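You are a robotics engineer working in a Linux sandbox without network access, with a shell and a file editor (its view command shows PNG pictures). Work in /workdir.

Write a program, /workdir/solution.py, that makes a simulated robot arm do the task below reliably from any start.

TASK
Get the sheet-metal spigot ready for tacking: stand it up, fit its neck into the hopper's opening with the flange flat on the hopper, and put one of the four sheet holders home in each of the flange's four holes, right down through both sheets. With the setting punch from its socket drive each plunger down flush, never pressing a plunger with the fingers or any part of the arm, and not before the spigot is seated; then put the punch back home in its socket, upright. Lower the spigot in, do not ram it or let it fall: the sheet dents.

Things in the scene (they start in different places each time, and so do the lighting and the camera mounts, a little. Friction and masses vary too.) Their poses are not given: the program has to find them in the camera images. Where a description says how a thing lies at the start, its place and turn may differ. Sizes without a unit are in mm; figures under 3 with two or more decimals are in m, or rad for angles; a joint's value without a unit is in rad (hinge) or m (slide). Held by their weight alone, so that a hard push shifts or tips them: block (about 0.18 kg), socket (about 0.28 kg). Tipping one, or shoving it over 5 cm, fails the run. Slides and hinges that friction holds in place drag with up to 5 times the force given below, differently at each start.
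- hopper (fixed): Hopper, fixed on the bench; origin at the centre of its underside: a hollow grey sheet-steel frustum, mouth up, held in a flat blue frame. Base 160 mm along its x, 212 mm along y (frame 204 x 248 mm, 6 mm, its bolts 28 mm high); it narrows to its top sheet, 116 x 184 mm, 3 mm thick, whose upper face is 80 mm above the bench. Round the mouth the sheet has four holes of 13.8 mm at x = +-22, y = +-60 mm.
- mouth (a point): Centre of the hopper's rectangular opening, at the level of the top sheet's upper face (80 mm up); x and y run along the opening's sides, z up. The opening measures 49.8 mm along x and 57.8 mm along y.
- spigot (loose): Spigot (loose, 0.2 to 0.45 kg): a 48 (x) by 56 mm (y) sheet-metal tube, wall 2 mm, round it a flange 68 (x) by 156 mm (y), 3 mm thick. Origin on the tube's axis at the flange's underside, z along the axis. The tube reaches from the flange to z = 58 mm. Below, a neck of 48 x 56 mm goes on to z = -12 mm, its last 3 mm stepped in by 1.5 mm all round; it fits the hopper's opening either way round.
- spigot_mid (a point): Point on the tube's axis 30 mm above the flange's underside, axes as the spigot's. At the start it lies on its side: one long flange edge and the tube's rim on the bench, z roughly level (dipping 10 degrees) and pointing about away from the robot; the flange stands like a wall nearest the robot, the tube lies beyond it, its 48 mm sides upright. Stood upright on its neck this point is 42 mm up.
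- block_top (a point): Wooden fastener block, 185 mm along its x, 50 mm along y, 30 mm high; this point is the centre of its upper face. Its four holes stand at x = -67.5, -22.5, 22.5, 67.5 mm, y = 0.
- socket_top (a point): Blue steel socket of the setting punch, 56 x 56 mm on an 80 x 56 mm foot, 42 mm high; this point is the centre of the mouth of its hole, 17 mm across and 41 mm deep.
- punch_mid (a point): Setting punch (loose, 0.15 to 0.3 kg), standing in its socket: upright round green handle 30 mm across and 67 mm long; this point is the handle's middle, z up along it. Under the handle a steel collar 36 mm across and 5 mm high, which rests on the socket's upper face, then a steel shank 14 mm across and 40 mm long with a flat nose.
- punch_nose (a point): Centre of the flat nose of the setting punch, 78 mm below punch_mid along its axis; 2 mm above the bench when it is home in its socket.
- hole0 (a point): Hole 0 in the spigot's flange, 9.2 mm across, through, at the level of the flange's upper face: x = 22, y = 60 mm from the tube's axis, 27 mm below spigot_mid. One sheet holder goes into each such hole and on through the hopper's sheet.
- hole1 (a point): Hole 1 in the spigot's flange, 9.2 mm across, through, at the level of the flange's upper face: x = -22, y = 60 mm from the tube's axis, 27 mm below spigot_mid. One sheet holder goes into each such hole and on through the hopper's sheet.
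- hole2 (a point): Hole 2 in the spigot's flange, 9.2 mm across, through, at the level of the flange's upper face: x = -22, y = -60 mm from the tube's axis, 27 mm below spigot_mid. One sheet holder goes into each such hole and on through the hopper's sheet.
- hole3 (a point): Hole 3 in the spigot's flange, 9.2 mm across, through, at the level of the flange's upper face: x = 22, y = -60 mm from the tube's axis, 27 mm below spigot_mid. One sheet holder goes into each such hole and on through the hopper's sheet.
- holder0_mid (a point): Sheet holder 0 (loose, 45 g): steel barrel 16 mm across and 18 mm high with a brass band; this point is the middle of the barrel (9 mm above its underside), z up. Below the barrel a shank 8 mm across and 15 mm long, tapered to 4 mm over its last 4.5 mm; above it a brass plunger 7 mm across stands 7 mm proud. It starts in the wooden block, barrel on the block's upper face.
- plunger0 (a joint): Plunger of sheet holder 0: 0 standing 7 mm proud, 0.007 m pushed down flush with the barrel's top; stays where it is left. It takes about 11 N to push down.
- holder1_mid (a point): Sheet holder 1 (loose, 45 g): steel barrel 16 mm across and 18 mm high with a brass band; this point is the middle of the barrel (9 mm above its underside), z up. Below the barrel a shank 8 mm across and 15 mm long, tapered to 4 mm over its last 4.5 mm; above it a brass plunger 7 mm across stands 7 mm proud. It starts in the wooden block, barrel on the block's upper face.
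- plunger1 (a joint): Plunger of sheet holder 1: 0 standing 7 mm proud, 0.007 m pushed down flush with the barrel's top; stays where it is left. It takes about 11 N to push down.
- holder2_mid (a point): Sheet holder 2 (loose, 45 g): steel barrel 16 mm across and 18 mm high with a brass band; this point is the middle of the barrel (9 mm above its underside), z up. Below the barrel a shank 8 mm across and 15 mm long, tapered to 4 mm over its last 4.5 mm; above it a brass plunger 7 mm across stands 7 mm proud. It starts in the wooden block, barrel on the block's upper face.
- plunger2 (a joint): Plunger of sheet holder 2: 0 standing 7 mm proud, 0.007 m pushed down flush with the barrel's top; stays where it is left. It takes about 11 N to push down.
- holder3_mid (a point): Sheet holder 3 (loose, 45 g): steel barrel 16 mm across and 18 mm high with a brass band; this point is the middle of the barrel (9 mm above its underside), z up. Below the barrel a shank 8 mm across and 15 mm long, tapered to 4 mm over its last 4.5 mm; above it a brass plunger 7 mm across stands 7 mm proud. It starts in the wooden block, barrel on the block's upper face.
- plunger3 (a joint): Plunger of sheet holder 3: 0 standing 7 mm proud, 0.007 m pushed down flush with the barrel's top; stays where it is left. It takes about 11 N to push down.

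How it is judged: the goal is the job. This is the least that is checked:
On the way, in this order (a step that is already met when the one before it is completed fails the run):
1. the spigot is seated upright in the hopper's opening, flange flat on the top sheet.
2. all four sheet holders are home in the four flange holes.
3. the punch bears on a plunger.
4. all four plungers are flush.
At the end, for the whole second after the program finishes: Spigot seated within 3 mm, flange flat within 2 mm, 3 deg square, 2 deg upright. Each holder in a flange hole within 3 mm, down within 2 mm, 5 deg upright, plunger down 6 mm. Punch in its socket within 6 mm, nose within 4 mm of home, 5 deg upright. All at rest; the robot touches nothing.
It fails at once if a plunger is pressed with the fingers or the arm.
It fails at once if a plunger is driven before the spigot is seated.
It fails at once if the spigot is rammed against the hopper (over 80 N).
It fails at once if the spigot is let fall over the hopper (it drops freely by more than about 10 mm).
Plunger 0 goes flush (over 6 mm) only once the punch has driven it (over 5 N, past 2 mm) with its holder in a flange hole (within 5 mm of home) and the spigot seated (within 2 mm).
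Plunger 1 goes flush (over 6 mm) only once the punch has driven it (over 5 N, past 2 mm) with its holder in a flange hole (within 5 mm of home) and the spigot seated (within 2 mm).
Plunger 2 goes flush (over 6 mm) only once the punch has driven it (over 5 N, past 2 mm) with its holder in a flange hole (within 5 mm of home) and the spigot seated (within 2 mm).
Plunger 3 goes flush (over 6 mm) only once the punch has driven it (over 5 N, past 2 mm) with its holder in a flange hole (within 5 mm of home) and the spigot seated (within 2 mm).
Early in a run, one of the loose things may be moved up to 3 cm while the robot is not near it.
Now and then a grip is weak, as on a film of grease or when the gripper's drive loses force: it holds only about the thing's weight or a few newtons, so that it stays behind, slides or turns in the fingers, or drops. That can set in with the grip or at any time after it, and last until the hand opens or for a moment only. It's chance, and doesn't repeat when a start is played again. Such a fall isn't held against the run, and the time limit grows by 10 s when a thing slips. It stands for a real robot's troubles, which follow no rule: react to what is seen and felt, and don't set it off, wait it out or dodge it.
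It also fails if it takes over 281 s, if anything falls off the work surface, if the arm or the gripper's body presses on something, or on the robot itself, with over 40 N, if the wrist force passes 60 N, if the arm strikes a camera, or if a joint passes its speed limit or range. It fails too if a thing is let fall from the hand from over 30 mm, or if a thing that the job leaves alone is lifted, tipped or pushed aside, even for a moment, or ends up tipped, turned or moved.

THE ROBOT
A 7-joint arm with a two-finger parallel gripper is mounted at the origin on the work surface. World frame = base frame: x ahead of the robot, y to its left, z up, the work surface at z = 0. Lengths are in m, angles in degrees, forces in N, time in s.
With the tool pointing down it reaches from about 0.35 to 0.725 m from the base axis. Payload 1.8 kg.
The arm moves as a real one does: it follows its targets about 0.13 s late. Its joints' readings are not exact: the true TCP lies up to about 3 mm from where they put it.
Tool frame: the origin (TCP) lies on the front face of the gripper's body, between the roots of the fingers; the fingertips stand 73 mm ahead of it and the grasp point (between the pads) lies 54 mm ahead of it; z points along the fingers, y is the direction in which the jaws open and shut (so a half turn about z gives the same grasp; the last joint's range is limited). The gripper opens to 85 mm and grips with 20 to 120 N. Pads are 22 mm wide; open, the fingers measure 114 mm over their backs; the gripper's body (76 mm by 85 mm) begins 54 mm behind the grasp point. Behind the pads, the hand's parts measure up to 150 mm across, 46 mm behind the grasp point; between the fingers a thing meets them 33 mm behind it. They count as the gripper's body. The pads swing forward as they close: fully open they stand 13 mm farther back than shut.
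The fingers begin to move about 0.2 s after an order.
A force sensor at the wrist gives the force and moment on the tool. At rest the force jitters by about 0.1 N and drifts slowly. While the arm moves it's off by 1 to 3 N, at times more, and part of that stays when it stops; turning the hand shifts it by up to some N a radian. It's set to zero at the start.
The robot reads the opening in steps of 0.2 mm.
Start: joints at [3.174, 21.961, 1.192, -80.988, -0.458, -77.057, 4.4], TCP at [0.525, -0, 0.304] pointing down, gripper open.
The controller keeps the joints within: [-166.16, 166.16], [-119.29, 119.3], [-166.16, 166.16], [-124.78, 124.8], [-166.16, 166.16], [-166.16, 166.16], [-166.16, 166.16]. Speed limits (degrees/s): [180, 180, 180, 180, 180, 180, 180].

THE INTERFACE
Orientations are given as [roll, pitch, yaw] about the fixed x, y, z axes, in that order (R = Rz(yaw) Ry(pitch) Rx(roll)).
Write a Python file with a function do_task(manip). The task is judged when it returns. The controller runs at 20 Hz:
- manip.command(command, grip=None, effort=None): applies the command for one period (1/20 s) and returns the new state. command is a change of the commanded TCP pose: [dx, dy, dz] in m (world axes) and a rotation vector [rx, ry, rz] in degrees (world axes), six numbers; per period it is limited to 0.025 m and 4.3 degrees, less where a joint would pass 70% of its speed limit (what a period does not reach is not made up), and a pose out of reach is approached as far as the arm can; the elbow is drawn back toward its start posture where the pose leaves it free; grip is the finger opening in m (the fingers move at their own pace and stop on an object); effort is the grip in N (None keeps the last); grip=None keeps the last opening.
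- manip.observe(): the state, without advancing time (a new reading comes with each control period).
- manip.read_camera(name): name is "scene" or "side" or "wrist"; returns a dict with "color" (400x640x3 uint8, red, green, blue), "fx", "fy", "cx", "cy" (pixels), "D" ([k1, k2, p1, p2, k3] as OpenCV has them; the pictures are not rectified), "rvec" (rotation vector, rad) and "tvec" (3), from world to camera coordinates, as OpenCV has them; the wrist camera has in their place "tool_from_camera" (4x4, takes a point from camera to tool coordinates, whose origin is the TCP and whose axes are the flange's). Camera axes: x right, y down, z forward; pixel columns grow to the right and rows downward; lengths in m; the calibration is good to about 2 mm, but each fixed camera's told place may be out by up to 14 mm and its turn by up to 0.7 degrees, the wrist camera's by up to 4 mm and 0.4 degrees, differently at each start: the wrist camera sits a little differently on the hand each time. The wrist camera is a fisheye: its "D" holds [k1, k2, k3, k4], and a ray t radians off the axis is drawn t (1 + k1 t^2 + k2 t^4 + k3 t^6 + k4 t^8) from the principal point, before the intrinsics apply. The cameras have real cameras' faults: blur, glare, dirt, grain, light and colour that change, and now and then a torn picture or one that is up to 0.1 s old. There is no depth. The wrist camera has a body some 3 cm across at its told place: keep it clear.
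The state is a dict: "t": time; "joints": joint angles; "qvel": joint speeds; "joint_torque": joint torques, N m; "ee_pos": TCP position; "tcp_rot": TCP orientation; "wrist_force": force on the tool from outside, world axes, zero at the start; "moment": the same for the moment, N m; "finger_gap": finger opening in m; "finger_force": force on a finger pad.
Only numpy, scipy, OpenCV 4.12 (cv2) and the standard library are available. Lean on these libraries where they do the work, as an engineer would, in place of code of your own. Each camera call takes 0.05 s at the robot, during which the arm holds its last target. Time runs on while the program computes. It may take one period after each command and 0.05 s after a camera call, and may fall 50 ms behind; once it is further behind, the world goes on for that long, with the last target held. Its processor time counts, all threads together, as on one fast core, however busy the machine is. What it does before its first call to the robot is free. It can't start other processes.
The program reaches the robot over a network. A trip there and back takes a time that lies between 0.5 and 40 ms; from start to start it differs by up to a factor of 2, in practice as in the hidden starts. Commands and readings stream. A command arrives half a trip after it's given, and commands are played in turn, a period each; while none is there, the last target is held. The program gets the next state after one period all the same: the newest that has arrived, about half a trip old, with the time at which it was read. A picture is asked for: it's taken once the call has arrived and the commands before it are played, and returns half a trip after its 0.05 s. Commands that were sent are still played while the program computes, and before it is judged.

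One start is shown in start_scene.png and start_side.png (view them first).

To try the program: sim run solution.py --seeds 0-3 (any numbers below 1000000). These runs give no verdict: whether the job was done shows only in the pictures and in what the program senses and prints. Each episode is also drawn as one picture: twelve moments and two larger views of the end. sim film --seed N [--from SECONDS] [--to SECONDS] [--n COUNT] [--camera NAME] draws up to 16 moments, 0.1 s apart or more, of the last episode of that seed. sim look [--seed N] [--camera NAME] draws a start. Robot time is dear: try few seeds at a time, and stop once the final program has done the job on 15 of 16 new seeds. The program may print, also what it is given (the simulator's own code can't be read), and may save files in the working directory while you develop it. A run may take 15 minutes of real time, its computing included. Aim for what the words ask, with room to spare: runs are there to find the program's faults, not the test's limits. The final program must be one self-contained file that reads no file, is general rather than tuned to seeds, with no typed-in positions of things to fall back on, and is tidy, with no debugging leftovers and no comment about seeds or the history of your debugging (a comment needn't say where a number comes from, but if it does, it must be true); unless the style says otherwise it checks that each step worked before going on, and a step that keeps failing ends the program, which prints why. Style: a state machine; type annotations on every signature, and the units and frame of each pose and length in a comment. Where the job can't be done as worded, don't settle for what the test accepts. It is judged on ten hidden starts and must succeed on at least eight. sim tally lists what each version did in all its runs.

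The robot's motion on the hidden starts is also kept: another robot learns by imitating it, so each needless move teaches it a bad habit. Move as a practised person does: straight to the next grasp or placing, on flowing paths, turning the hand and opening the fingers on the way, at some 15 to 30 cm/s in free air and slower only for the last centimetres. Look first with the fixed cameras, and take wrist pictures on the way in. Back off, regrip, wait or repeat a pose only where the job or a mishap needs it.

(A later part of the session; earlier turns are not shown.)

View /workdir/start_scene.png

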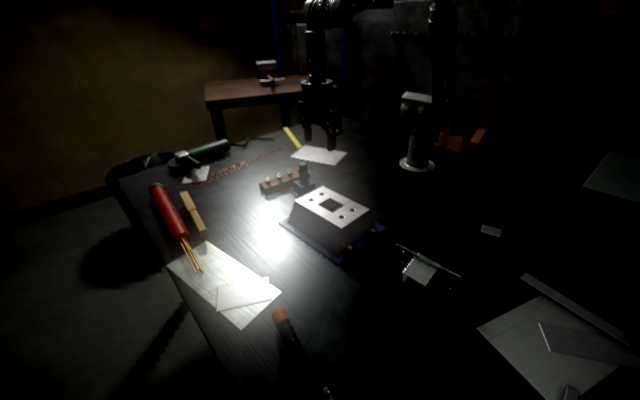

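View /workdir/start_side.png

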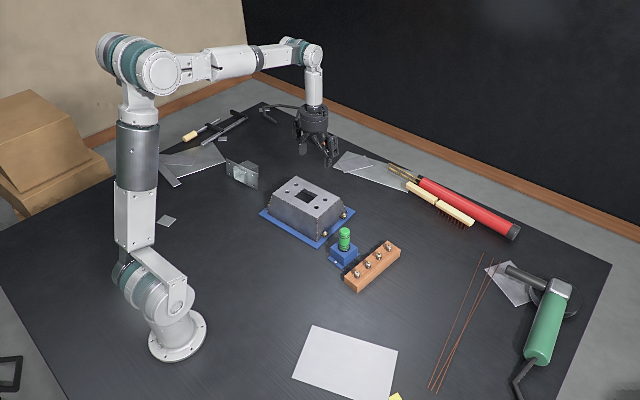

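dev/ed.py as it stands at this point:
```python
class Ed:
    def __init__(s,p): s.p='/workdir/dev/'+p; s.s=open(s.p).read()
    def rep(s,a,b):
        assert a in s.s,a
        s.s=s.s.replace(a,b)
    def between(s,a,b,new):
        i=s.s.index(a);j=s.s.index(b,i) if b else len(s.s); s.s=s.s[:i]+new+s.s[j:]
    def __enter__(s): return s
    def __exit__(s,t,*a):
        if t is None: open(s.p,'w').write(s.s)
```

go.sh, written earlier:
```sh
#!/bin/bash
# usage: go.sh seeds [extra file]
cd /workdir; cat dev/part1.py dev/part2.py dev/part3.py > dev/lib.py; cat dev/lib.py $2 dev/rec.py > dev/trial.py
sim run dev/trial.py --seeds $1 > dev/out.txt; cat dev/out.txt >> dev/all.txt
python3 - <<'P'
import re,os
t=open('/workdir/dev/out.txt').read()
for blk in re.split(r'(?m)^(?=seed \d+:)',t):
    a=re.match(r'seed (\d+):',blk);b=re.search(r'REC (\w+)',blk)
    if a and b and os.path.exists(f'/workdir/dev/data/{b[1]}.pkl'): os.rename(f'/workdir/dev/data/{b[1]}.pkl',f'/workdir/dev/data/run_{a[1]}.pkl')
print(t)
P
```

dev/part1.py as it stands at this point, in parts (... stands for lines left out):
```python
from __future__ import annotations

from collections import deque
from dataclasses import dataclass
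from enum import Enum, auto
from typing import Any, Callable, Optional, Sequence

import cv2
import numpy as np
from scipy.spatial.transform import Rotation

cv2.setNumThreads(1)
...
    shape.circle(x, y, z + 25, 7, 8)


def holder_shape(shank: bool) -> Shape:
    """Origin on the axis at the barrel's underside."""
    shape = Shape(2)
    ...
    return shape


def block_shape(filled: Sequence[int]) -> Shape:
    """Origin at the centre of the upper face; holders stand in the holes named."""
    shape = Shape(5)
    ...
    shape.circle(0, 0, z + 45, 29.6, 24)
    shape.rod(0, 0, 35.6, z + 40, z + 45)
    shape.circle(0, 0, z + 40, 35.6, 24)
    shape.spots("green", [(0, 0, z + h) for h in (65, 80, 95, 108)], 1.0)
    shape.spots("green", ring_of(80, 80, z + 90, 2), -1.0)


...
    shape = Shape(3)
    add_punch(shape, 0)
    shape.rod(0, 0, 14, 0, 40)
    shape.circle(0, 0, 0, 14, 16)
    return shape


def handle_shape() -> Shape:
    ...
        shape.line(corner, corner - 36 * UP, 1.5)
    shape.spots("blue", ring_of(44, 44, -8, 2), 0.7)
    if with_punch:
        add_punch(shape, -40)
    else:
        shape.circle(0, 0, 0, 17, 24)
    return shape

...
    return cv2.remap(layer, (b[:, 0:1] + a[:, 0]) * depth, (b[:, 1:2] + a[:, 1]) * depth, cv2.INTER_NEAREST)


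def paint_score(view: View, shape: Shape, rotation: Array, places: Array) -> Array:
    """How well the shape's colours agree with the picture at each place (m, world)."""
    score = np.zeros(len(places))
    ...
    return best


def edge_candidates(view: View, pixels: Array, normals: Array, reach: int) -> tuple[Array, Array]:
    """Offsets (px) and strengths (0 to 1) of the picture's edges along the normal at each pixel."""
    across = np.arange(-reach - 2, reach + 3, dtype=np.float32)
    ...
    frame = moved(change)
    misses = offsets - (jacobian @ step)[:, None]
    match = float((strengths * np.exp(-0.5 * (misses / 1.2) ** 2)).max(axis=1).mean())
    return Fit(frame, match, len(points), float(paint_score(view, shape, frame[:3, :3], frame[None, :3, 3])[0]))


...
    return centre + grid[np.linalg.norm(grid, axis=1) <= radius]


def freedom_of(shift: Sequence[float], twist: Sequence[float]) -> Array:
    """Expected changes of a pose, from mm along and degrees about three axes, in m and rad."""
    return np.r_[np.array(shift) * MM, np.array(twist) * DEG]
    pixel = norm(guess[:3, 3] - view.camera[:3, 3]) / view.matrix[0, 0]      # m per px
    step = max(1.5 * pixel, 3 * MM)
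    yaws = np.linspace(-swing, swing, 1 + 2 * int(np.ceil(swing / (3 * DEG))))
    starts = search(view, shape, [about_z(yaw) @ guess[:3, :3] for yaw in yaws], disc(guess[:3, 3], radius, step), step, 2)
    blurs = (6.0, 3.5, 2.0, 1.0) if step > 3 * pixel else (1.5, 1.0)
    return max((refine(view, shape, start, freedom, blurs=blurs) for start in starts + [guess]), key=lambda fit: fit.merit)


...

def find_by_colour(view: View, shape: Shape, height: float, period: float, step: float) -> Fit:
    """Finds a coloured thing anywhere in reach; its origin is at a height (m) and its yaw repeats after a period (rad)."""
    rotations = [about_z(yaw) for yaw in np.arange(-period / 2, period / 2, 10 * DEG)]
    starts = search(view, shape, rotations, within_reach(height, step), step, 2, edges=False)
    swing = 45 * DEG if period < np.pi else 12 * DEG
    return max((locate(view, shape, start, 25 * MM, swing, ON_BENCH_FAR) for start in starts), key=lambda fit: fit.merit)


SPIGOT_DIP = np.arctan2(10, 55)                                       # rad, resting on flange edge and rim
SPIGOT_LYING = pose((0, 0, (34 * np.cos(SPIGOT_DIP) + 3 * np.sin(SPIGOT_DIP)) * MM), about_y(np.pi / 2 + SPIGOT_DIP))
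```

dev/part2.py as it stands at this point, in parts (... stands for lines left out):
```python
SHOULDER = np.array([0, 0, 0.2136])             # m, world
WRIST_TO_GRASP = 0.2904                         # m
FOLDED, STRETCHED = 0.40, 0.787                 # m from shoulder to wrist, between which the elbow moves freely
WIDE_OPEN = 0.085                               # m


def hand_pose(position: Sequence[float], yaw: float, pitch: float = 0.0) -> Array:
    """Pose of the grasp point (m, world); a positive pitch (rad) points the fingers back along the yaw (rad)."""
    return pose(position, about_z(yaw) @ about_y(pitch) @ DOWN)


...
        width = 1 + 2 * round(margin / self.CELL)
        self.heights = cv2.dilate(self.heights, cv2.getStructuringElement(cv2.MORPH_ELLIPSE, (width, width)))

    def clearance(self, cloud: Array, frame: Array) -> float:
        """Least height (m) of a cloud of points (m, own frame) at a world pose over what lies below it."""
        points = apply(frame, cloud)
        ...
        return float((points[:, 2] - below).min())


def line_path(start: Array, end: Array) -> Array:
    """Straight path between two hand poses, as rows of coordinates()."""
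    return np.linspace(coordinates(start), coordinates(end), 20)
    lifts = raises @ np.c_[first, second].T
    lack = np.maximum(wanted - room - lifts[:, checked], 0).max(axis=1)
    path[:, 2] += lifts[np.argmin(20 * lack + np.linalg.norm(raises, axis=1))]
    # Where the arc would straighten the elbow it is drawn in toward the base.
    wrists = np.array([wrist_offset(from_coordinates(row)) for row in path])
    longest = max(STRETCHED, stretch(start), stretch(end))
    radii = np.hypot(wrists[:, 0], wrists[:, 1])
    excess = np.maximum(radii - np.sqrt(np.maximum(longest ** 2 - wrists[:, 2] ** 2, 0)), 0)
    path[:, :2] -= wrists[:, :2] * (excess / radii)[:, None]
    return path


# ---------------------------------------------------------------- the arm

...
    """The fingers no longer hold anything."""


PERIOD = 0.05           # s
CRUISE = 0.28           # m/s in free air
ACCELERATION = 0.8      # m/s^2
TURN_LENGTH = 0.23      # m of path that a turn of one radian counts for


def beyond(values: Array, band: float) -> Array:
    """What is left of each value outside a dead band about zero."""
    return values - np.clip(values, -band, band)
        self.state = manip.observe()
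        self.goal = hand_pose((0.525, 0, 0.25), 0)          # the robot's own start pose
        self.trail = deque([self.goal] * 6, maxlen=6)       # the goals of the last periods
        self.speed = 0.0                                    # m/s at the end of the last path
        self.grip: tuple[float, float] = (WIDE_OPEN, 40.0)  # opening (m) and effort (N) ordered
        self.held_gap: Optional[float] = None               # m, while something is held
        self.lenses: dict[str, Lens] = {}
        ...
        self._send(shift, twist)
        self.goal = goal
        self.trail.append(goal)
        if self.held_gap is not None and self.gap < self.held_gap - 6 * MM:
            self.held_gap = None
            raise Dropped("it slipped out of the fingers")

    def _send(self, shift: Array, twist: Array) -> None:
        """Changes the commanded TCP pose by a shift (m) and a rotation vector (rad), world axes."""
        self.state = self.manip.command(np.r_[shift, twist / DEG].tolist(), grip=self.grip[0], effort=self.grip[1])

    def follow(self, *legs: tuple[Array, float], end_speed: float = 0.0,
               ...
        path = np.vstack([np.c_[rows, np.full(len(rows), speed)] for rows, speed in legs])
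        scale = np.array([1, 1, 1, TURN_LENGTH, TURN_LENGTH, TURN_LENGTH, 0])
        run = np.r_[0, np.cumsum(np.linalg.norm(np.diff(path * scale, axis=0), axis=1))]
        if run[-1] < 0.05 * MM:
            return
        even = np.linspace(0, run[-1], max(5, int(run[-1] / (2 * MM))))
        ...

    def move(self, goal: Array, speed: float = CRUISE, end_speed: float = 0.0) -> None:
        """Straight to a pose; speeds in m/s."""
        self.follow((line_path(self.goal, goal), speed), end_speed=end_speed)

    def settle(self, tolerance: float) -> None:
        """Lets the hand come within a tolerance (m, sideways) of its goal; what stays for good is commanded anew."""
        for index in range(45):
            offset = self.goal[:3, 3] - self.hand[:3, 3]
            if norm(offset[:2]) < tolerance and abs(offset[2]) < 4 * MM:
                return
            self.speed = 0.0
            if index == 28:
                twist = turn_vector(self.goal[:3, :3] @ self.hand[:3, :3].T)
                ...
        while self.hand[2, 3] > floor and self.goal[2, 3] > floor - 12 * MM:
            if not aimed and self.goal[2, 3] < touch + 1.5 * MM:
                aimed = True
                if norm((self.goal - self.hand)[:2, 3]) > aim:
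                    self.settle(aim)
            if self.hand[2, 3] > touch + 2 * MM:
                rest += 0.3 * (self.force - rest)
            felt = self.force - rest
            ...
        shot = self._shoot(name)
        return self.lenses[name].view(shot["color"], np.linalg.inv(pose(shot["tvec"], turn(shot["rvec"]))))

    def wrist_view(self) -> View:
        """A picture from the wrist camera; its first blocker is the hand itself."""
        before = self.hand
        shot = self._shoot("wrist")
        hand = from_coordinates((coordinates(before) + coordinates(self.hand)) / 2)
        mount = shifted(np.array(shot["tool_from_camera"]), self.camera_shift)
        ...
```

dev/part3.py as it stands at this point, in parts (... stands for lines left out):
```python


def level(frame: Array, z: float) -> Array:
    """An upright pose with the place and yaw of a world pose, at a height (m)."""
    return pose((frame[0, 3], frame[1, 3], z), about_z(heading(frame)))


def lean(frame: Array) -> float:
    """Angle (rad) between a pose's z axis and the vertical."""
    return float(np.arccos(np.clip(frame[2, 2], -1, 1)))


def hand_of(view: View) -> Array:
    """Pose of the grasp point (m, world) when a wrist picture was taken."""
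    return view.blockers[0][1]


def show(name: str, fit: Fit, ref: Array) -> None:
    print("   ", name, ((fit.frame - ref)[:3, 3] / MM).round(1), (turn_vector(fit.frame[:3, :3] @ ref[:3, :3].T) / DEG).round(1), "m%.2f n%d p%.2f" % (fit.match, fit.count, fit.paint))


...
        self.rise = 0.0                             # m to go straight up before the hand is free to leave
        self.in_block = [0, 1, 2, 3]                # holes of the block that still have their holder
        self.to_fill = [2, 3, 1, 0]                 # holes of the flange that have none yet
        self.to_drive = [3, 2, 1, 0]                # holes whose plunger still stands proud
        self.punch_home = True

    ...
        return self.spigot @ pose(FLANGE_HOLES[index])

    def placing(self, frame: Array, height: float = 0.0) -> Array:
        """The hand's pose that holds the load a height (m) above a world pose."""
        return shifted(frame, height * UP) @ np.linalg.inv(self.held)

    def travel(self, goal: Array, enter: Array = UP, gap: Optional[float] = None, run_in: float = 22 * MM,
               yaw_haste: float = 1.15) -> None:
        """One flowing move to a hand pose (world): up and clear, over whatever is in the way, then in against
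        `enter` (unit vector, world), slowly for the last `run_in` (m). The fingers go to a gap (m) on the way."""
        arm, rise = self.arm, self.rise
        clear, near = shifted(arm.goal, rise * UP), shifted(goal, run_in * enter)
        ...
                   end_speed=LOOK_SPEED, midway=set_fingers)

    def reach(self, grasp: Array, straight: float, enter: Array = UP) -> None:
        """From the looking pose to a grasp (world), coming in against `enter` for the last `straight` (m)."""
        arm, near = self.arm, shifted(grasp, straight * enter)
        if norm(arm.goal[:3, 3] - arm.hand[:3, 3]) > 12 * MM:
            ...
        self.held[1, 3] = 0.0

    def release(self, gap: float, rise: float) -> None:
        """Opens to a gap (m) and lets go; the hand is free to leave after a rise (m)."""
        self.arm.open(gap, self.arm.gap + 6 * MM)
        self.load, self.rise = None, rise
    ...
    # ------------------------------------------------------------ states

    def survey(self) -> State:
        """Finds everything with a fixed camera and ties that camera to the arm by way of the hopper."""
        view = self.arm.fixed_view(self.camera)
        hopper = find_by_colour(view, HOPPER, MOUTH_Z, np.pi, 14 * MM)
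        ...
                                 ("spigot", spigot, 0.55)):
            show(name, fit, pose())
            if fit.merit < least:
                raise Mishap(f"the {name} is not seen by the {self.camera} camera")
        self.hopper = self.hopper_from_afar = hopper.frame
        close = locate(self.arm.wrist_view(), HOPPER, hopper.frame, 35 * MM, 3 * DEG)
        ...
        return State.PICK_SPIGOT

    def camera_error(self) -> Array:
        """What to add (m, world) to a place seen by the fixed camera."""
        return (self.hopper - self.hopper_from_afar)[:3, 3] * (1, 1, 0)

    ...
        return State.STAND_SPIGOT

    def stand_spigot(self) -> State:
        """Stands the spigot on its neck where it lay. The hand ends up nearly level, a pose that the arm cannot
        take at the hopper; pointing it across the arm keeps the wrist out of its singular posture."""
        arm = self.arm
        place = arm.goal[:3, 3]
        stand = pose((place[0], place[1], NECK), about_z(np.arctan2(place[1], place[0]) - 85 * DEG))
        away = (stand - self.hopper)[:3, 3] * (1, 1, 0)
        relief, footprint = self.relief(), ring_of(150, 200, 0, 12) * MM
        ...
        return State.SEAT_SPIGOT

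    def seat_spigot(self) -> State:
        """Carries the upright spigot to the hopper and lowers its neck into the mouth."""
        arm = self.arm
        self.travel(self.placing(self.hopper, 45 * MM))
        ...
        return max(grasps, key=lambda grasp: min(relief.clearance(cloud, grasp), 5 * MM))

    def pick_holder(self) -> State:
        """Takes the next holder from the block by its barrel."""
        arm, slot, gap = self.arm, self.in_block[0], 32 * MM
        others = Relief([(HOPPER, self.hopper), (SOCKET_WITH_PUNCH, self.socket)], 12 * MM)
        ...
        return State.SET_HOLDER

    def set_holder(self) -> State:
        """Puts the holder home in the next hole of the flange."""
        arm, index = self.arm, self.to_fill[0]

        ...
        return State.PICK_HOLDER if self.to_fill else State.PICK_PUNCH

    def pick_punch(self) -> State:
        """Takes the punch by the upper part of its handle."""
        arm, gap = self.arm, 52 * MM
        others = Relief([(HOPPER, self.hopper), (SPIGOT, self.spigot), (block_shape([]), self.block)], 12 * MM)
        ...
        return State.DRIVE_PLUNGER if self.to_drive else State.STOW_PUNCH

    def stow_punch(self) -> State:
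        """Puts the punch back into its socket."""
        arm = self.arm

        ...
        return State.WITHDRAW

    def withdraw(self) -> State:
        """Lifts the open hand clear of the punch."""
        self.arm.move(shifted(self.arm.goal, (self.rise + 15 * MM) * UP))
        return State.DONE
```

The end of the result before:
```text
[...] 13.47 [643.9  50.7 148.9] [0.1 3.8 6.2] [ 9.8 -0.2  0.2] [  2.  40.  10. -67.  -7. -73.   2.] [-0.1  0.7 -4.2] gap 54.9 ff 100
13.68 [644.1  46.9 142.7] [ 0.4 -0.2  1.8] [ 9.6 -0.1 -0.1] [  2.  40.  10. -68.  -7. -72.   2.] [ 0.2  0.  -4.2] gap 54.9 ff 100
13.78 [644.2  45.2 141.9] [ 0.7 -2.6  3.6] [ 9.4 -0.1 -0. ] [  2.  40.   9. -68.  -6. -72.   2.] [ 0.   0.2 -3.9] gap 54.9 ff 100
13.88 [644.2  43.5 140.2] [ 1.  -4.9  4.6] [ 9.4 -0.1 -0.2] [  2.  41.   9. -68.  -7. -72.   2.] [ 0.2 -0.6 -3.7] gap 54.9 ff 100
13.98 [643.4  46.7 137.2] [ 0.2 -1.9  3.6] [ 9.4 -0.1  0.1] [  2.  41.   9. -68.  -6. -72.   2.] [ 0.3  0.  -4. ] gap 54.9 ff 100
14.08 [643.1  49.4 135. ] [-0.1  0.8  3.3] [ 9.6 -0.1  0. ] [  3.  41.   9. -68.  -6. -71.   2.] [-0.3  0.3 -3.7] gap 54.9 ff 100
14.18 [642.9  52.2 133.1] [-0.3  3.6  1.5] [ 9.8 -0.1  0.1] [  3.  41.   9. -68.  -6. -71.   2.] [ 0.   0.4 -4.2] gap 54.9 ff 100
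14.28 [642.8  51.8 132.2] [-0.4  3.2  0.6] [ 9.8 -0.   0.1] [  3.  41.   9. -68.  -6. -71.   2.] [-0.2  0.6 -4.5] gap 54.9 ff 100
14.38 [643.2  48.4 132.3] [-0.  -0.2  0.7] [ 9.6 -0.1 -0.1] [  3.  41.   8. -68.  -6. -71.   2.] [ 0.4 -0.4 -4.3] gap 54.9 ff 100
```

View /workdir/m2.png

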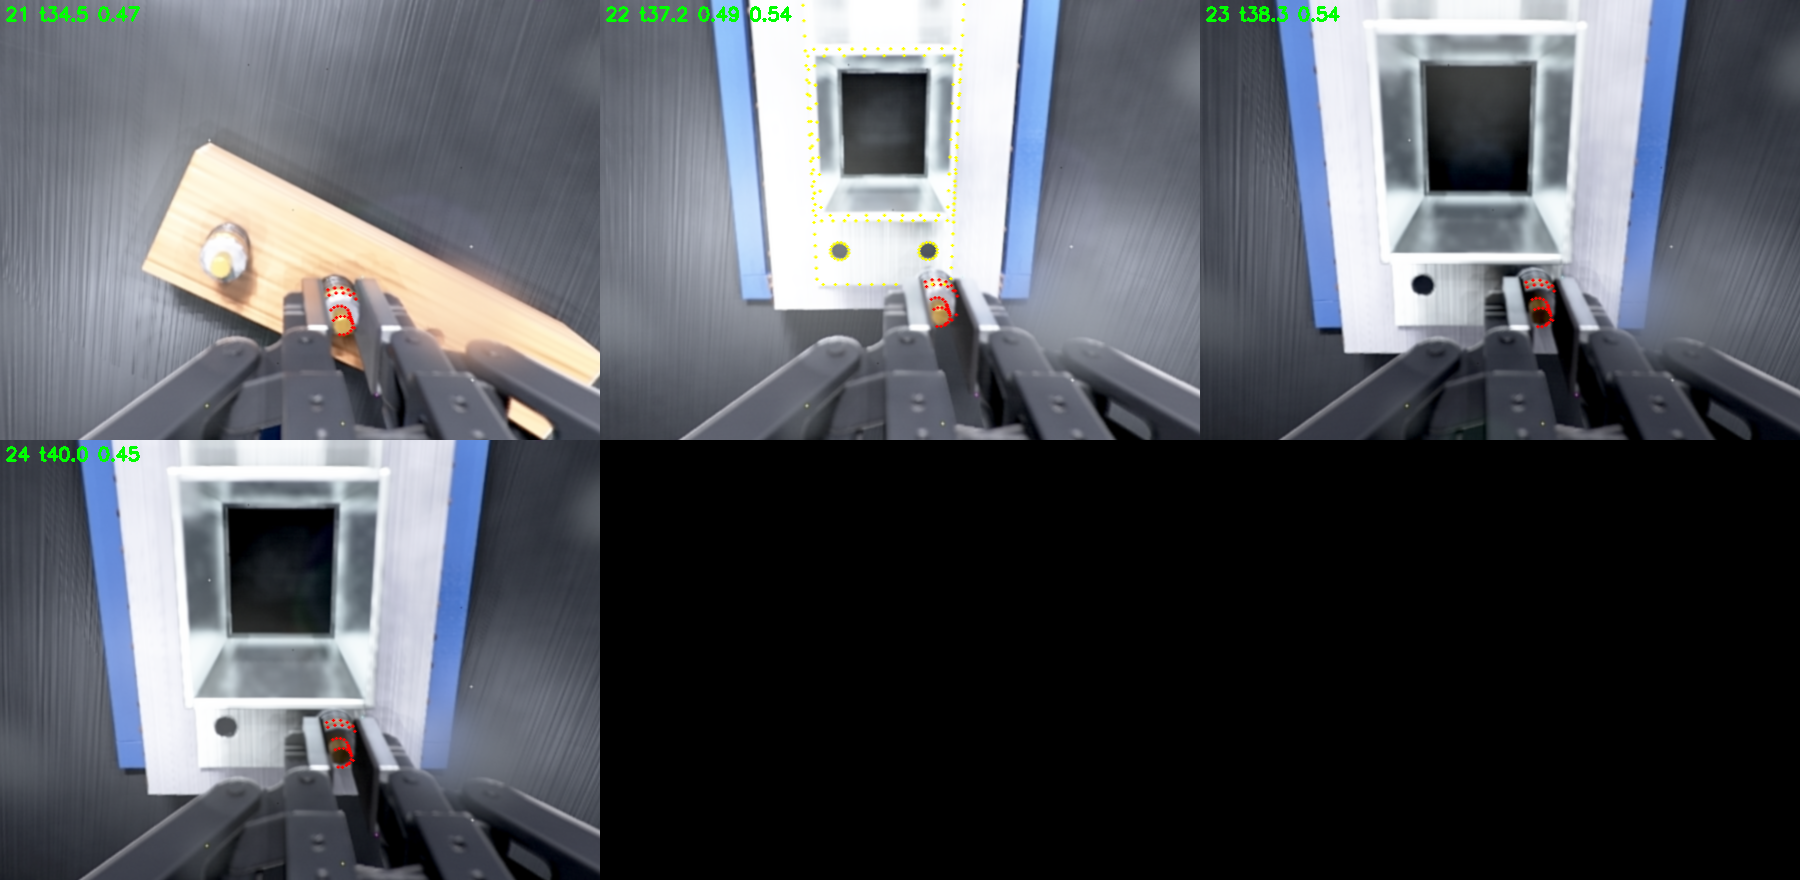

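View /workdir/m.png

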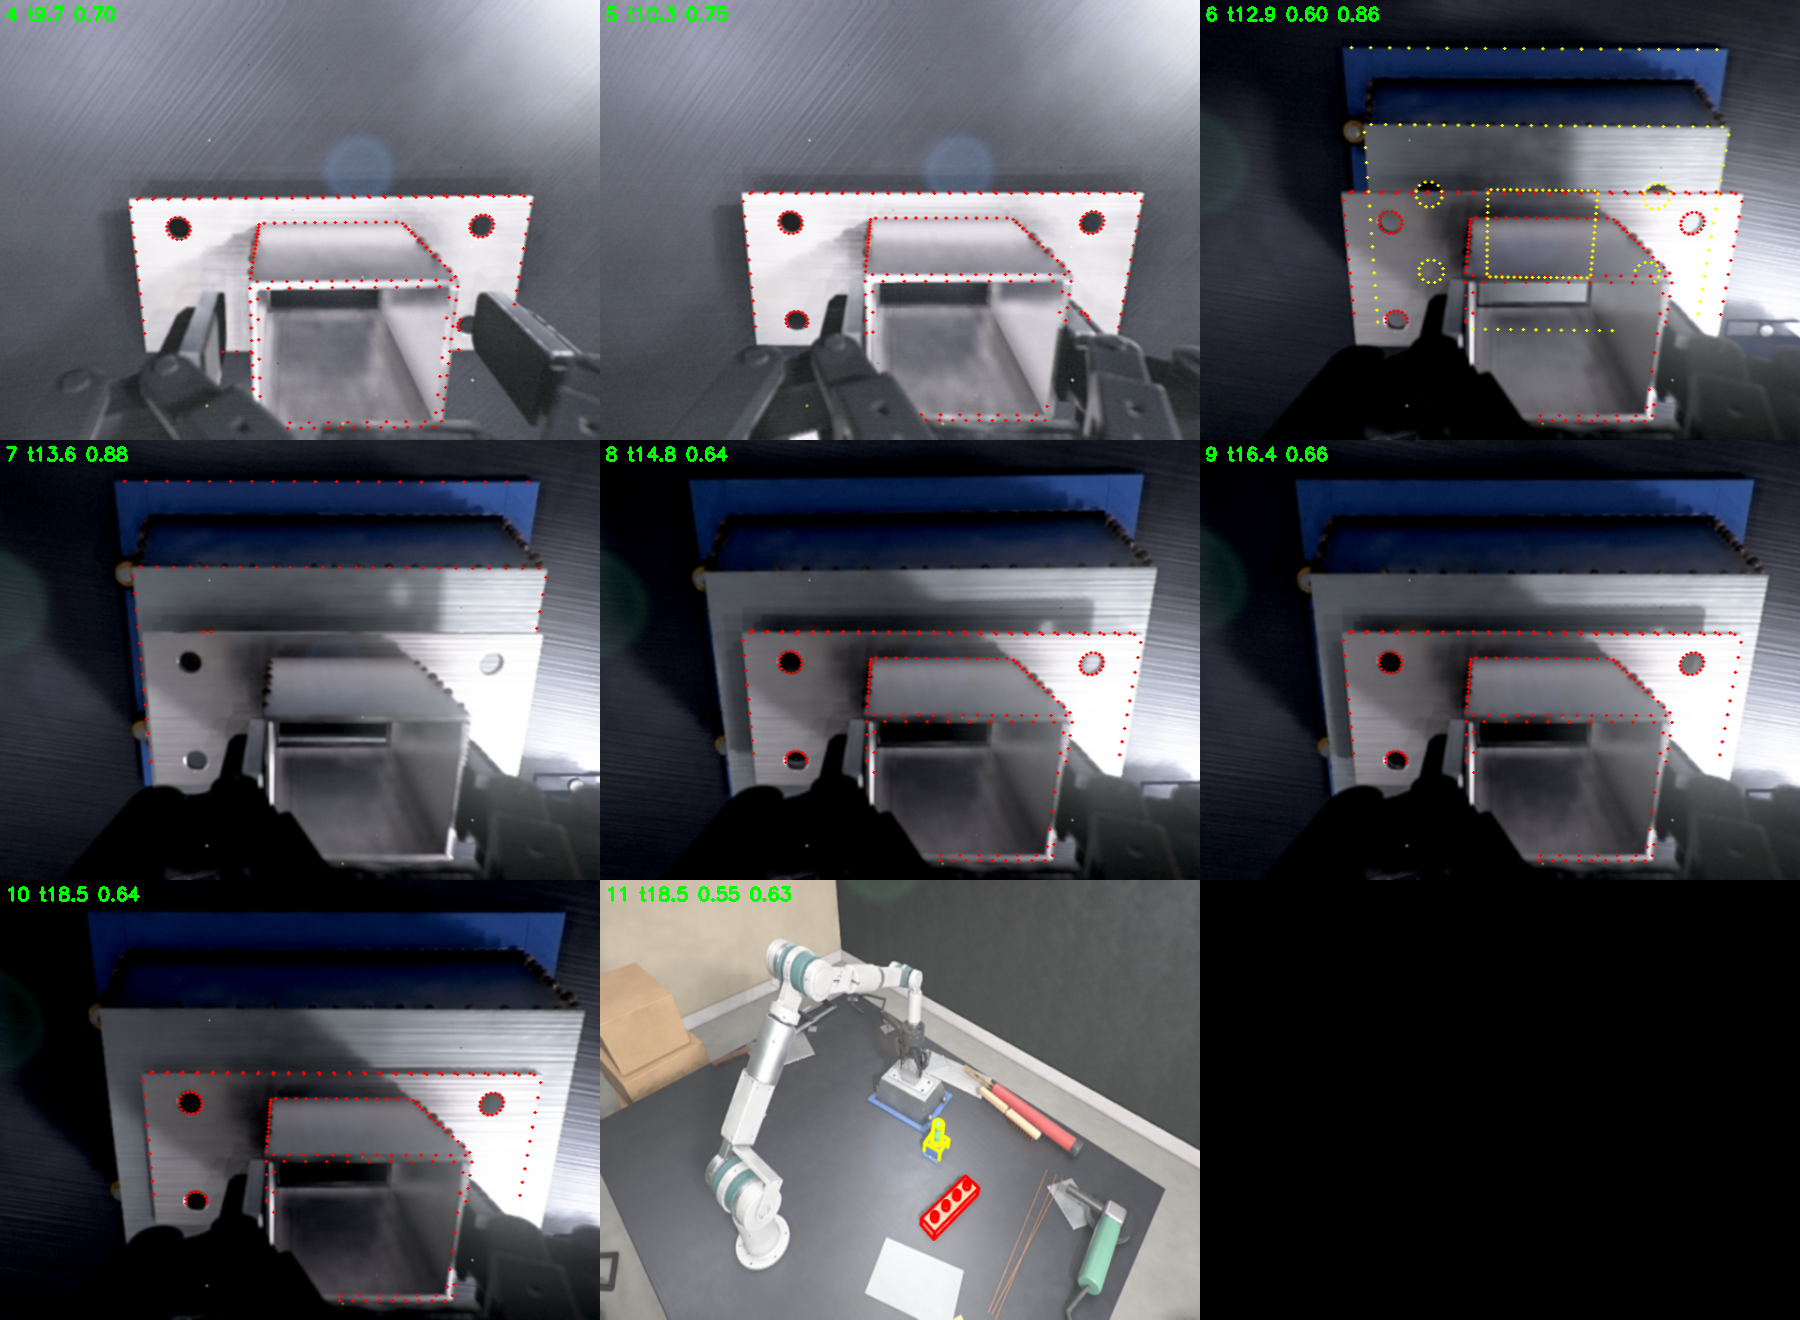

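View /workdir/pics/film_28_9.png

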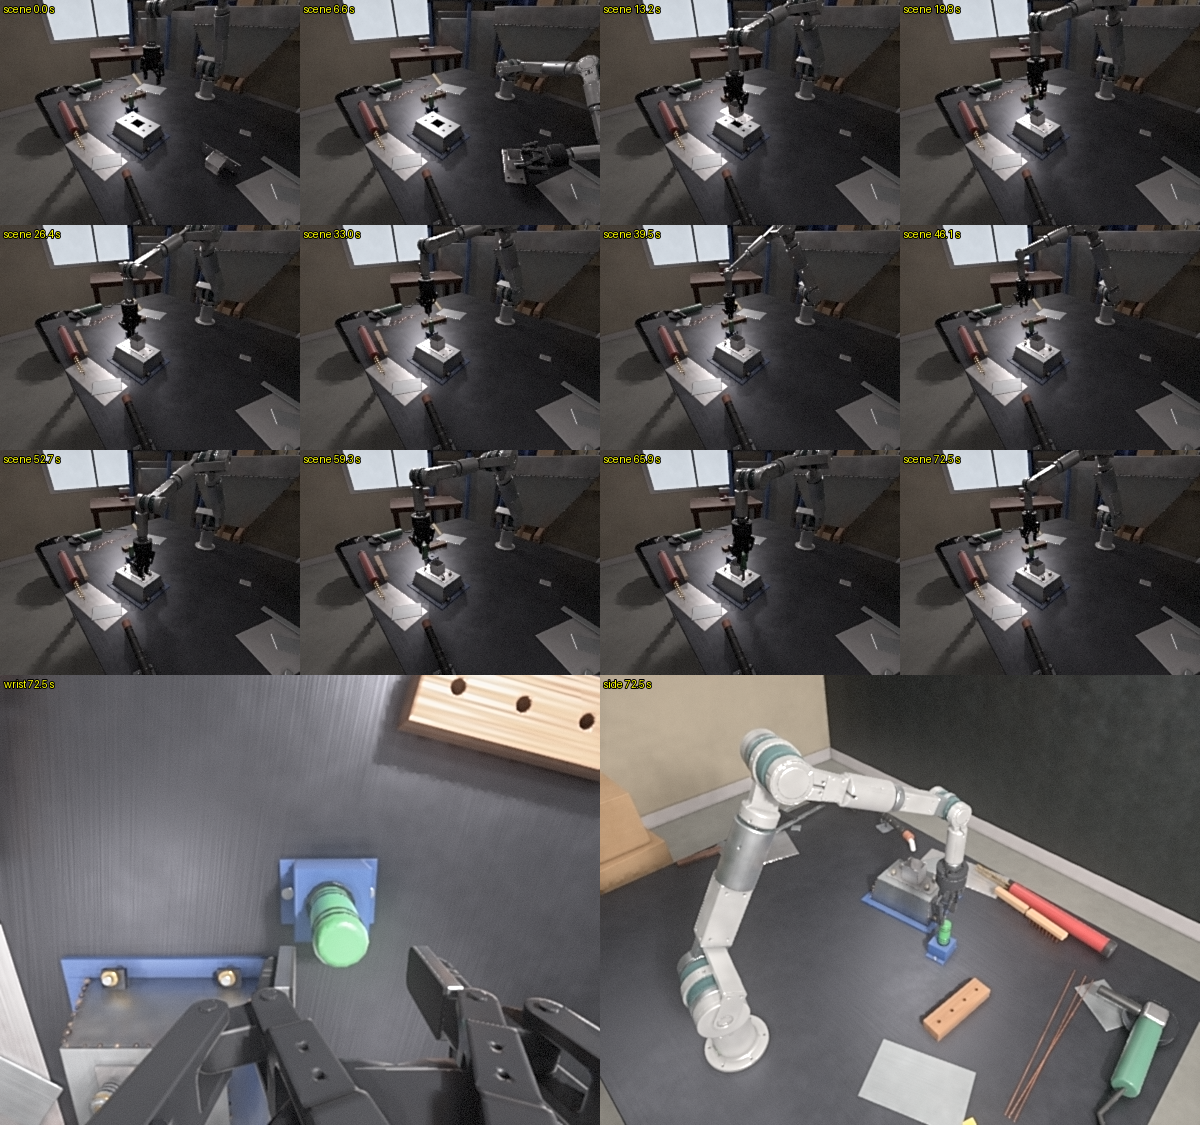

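```bash
cd /workdir/dev; python3 - <<'E'
from ed import Ed
with Ed('part1.py') as e:
    e.between('def holder_shape','def block_shape','''def standing_holder_shape() -> Shape:
    """A holder in a hole. Origin on the axis at the barrel's underside."""
    shape = Shape(2)
    add_holder(shape, 0, 0, 0)
    shape.spots("brass", ring_of(9, 9, 18, 2), -1.0)
    return shape


def holder_shape() -> Shape:
    """A whole holder; its colours are those seen along its x. Origin on the axis at the barrel's underside."""
    shape = Shape(2)
    add_holder(shape, 0, 0, 0)
    shape.rod(0, 0, 8, -14, 0)
    shape.circle(0, 0, 13, 16, 16)
    shape.spots("brass", [(-7, -4, 15), (-8, 0, 15), (-7, 4, 15), (0, 0, 22), (0, 0, 23.5), (-3, 0, 22.5)], 1.0)
    shape.spots("brass", [(-7, y, z) for y in (-4, 4) for z in (3, 8)] + [(0, -8, 24), (0, 8, 24), (0, 0, 30)], -1.0)
    return shape


''')
    e.rep('''    shape.spots("green", [(0, 0, z + h) for h in (65, 80, 95, 108)], 1.0)
    shape.spots("green", ring_of(80, 80, z + 90, 2), -1.0)
''','''    shape.spots("green", [(0, 0, z + h) for h in (65, 80, 95, 108)], 1.0)
''')
    e.rep('''    shape.circle(0, 0, 0, 14, 16)
''','''    shape.circle(0, 0, 0, 14, 16)
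    shape.spots("green", [(0, -26, 80), (0, 26, 80), (0, 0, 25), (0, 0, 128)], -1.0)
''')
    e.rep('''        add_punch(shape, -40)
''','''        add_punch(shape, -40)
        shape.spots("green", ring_of(80, 80, 50, 2), -1.0)
''')
    e.between('def paint_score','def edge_candidates','''def paint_score(view: View, shape: Shape, frame: Array, places: Array) -> Array:
    """How well a shape's colours agree with the picture when its pose is moved by each place (m, world)."""
    score = np.zeros(len(places))
    for colour, points, weight in shape.paint:
        score += weight * gather(view, view.colour(colour), apply(frame, points), places).mean(axis=1)
    return score


def search(view: View, shape: Shape, frames: Sequence[Array], places: Array, step: float,
           count: int, edges: bool = True) -> list[Array]:
    """The best few distinct world poses among all the frames, each moved by all the places (m, a step in m apart)."""
    scores = np.array([0.5 * paint_score(view, shape, frame, places) for frame in frames])
    if edges:
        distance = norm(places.mean(axis=0) + frames[0][:3, 3] - view.camera[:3, 3])
        blur = max(1.0, 0.55 * step * view.matrix[0, 0] / distance)
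        layer = cv2.GaussianBlur(view.only(shape.colour).edges(), (0, 0), blur) * (2.5 * blur)
        # The outline is worked out once for each tile of places from which the shape looks much the same.
        tile_size = (0.6 if view.blockers else 0.3) * distance
        tiles = np.unique(np.floor((places - places.min(axis=0)) / tile_size) @ (1, 100, 0), return_inverse=True)[1]
        for tile in range(tiles.max() + 1):
            members = np.flatnonzero(tiles == tile)
            middle = places[members].mean(axis=0)
            for row, frame in enumerate(frames):
                points, normals = view.outline(shape, shifted(frame, middle), clip=tiles.max() == 0)
                if len(points) == 0:
                    continue
                keep = np.linspace(0, len(points) - 1, min(len(points), 110)).astype(int)
                x, y = normals[keep].T
                wanted = np.c_[x * x - y * y, 2 * x * y].astype(np.float32).ravel()
                found = gather(view, layer, apply(frame, points[keep]), places[members])
                scores[row, members] += found.reshape(len(members), -1) @ wanted / max(len(keep), 25)
    best = []
    for _ in range(count):
        row, column = np.unravel_index(scores.argmax(), scores.shape)
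        best.append(shifted(frames[row], places[column]))
        alike = [np.sum(frame[:3, :3] * frames[row][:3, :3]) > 2.85 for frame in frames]
        scores[np.ix_(alike, np.linalg.norm(places - places[column], axis=1) < 3.1 * step)] = -np.inf
    return best


''')
    e.rep("paint_score(view, shape, frame[:3, :3], frame[None, :3, 3])[0]","paint_score(view, shape, frame, np.zeros((1, 3)))[0]")
    e.rep("[about_z(yaw) @ guess[:3, :3] for yaw in yaws], disc","yawed(pose(rotation=guess[:3, :3]), yaws), disc")
    e.rep('''    rotations = [about_z(yaw) for yaw in np.arange(-period / 2, period / 2, 10 * DEG)]
    starts = search(view, shape, rotations,''','''    frames = yawed(pose(), np.arange(-period / 2, period / 2, 10 * DEG))
    starts = search(view, shape, frames,''')
    e.rep('''def freedom_of''','''def yawed(frame: Array, yaws: Array) -> list[Array]:
    """A pose turned about the z axis it is given in, by each of some angles (rad)."""
    return [pose(rotation=about_z(yaw)) @ frame for yaw in yaws]


def best_of(fits: Iterable[Fit]) -> Fit:
    return max(fits, key=attrgetter("merit"))


def freedom_of''')
    e.rep("max((refine(view, shape, start, freedom, blurs=blurs) for start in starts + [guess]), key=lambda fit: fit.merit)","best_of(refine(view, shape, start, freedom, blurs=blurs) for start in starts + [guess])")
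    e.rep("max((locate(view, shape, start, 25 * MM, swing, ON_BENCH_FAR) for start in starts), key=lambda fit: fit.merit)","best_of(locate(view, shape, start, 25 * MM, swing, ON_BENCH_FAR) for start in starts)")
    e.rep("from typing import Any, Callable, Optional","from operator import attrgetter\nfrom typing import Any, Callable, Iterable, Optional")
    e.rep("from collections import deque","from collections import Counter, deque")
    e.between("\n\nSPIGOT_DIP",None,"")

with Ed('part2.py') as e:
    e.rep('''PERIOD = 0.05           # s
CRUISE = 0.28           # m/s in free air
ACCELERATION = 0.8      # m/s^2
TURN_LENGTH = 0.23      # m of path that a turn of one radian counts for


''','')
    e.rep('''WIDE_OPEN = 0.085                               # m
''','''WIDE_OPEN = 0.085                               # m
PERIOD = 0.05                                   # s
CRUISE = 0.29                                   # m/s in free air
ACCELERATION = 0.9                              # m/s^2
PATH_METRIC = np.array([1, 1, 1, 0.22, 0.22, 0.22])     # m of path for each m and rad of coordinates()
''')
    e.between('def line_path','    # Where the arc would','''def line_path(start: Array, end: Array, speed: float) -> Array:
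    """Straight path between two hand poses: rows of coordinates() and the speed (m/s)."""
    return np.c_[np.linspace(coordinates(start), coordinates(end), 20), np.full(20, speed)]


def eased(times: Array, duration: float, ramp: float) -> Array:
    """Progress (0 to 1) of a move of a duration (s) whose speed rises and falls along half a cosine (s)."""
    speeds = 1 - np.cos(np.pi * np.clip(np.minimum(times, duration - times) / min(ramp, duration / 2), 0, 1))
    return cumulative_trapezoid(speeds, initial=0) / np.trapezoid(speeds)


def arc_path(start: Array, end: Array, relief: Relief, cloud: Array, leave: Array, enter: Array,
             yaw_share: float = 1.0) -> Array:
    """A smooth arc between two hand poses, as low as lets a cloud of points (m, grasp frame) clear the relief:
    rows of coordinates() and the speed (m/s).

    It sets out along `leave` and comes in against `enter` (unit vectors, world; zero for no wish). The yaw is
    turned within the first `yaw_share` of the time. Sideways motion starts and ends gently, or the arm would sway.
    """
    a, b = coordinates(start), coordinates(end)
    length = norm((b - a) * PATH_METRIC * (1, 1, 1, 1 / yaw_share, 1, 1))
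    ramp = float(np.clip(np.sqrt(length / 0.25), 0.25, 0.85))
    duration = ramp + max(ramp, length / CRUISE)
    u = np.linspace(0, 1, 61)
    path = a + np.outer(eased(u * duration, duration, ramp), b - a)
    path[:, 3] = a[3] + (b - a)[3] * eased(u * duration, yaw_share * duration, ramp)
    path[:, 2] = a[2] + (b - a)[2] * u * u * (3 - 2 * u)
    bumps = np.array([3 * u * (1 - u) ** 2, 3 * u * u * (1 - u)])
    path[:, :3] += 0.035 * duration * bumps.T @ np.array([leave, enter])
    checked = slice(8, -8, 2)
    room = np.array([relief.clearance(cloud, from_coordinates(row)) for row in path[checked]])
    wanted = 16 * MM * np.minimum(1, 3 * np.minimum(u, 1 - u))[checked]
    raises = np.stack(np.meshgrid(*[np.arange(0, 0.3, 0.005)] * 2), axis=-1).reshape(-1, 2)
    lack = np.maximum(wanted - room - raises @ bumps[:, checked], 0).max(axis=1)
    path[:, 2] += raises[np.argmin(20 * lack + np.linalg.norm(raises, axis=1))] @ bumps
''')
    e.rep('''(excess / radii)[:, None]
    return path
''','''(excess / radii)[:, None]
    speeds = np.linalg.norm(np.gradient(path * PATH_METRIC, u * duration, axis=0), axis=1)
    return np.c_[path, np.clip(speeds, 0.04, 1.03 * CRUISE)]
''')
    e.rep("self.gap < self.held_gap - 6 * MM","self.gap < 0.25 * self.held_gap")
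    e.between('''        self.state = self.manip.command(''','''        if run[-1] <''','''        before, time = self.hand, self.state["t"]
        self.state = self.manip.command(np.r_[shift, twist / DEG].tolist(), grip=self.grip[0], effort=self.grip[1])
        self.velocity = (self.hand - before)[:3, 3] / max(self.state["t"] - time, PERIOD)

    def follow(self, *paths: Array, end_speed: float = 0.0, midway: Optional[Callable[[float], None]] = None) -> None:
        """Runs along paths (rows of coordinates() and speed) as one movement that ends at a speed (m/s).

        `midway` is told in each period how far (m) the hand has come.
        """
        path, scale = np.vstack(paths), np.r_[PATH_METRIC, 0]
        run = np.r_[0, np.cumsum(np.linalg.norm(np.diff(path * scale, axis=0), axis=1))]
''')
    e.rep("self.follow((line_path(self.goal, goal), speed), end_speed","self.follow(line_path(self.goal, goal, speed), end_speed")
    e.rep("        self.speed = 0.0                                    #","        self.velocity = np.zeros(3)                         # m/s, measured\n        self.speed = 0.0                                    #")
    e.between("    def settle(","            self.speed = 0.0\n            if index == 28",'''    def sideways_error(self) -> float:
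        """How far (m) the hand is beside its goal, or is about to swing."""
        return float(np.hypot(norm((self.goal - self.hand)[:2, 3]), 0.07 * norm(self.velocity[:2])))

    def settle(self, tolerance: float) -> None:
        """Lets the hand come within a tolerance (m, sideways) of its goal; what stays for good is commanded anew."""
        for index in range(45):
            offset = self.goal[:3, 3] - self.hand[:3, 3]
            if self.sideways_error() < tolerance and abs(offset[2]) < 6 * MM:
                return
''')
    e.rep('''                if norm((self.goal - self.hand)[:2, 3]) > aim:
                    self.settle(aim)
''','''                self.settle(aim)
''')
    e.rep('''        before = self.hand
        shot''','''        for _ in range(12):     # a picture may be 0.1 s old, so it is not taken while the hand sways
            if norm(self.velocity[:2]) < sway:
                break
            self.speed = 0.0
            self.step(self.goal)
        before = self.hand
        shot''')
    e.rep('''def wrist_view(self) -> View:
        """A picture from the wrist camera; its first blocker is the hand itself."""''','''def wrist_view(self, sway: float = 0.015) -> View:
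        """A picture taken at no more than a sideways speed (m/s); its first blocker is the hand itself."""''')
with Ed('part1.py') as e: e.rep("from scipy.spatial","from scipy.integrate import cumulative_trapezoid\nfrom scipy.spatial")
E
cat > part3.py <<'E'


# ---------------------------------------------------------------- the job

HOPPER, SPIGOT = hopper_shape(), spigot_shape()
HOLDER, STANDING_HOLDER, BRASS = holder_shape(), standing_holder_shape(), brass_shape()
PUNCH, HANDLE = punch_shape(), handle_shape()
SOCKET, SOCKET_WITH_PUNCH = socket_shape(False), socket_shape(True)

MOUTH_Z, BLOCK_Z, SOCKET_Z = 80 * MM, 30 * MM, 42 * MM          # m above the bench
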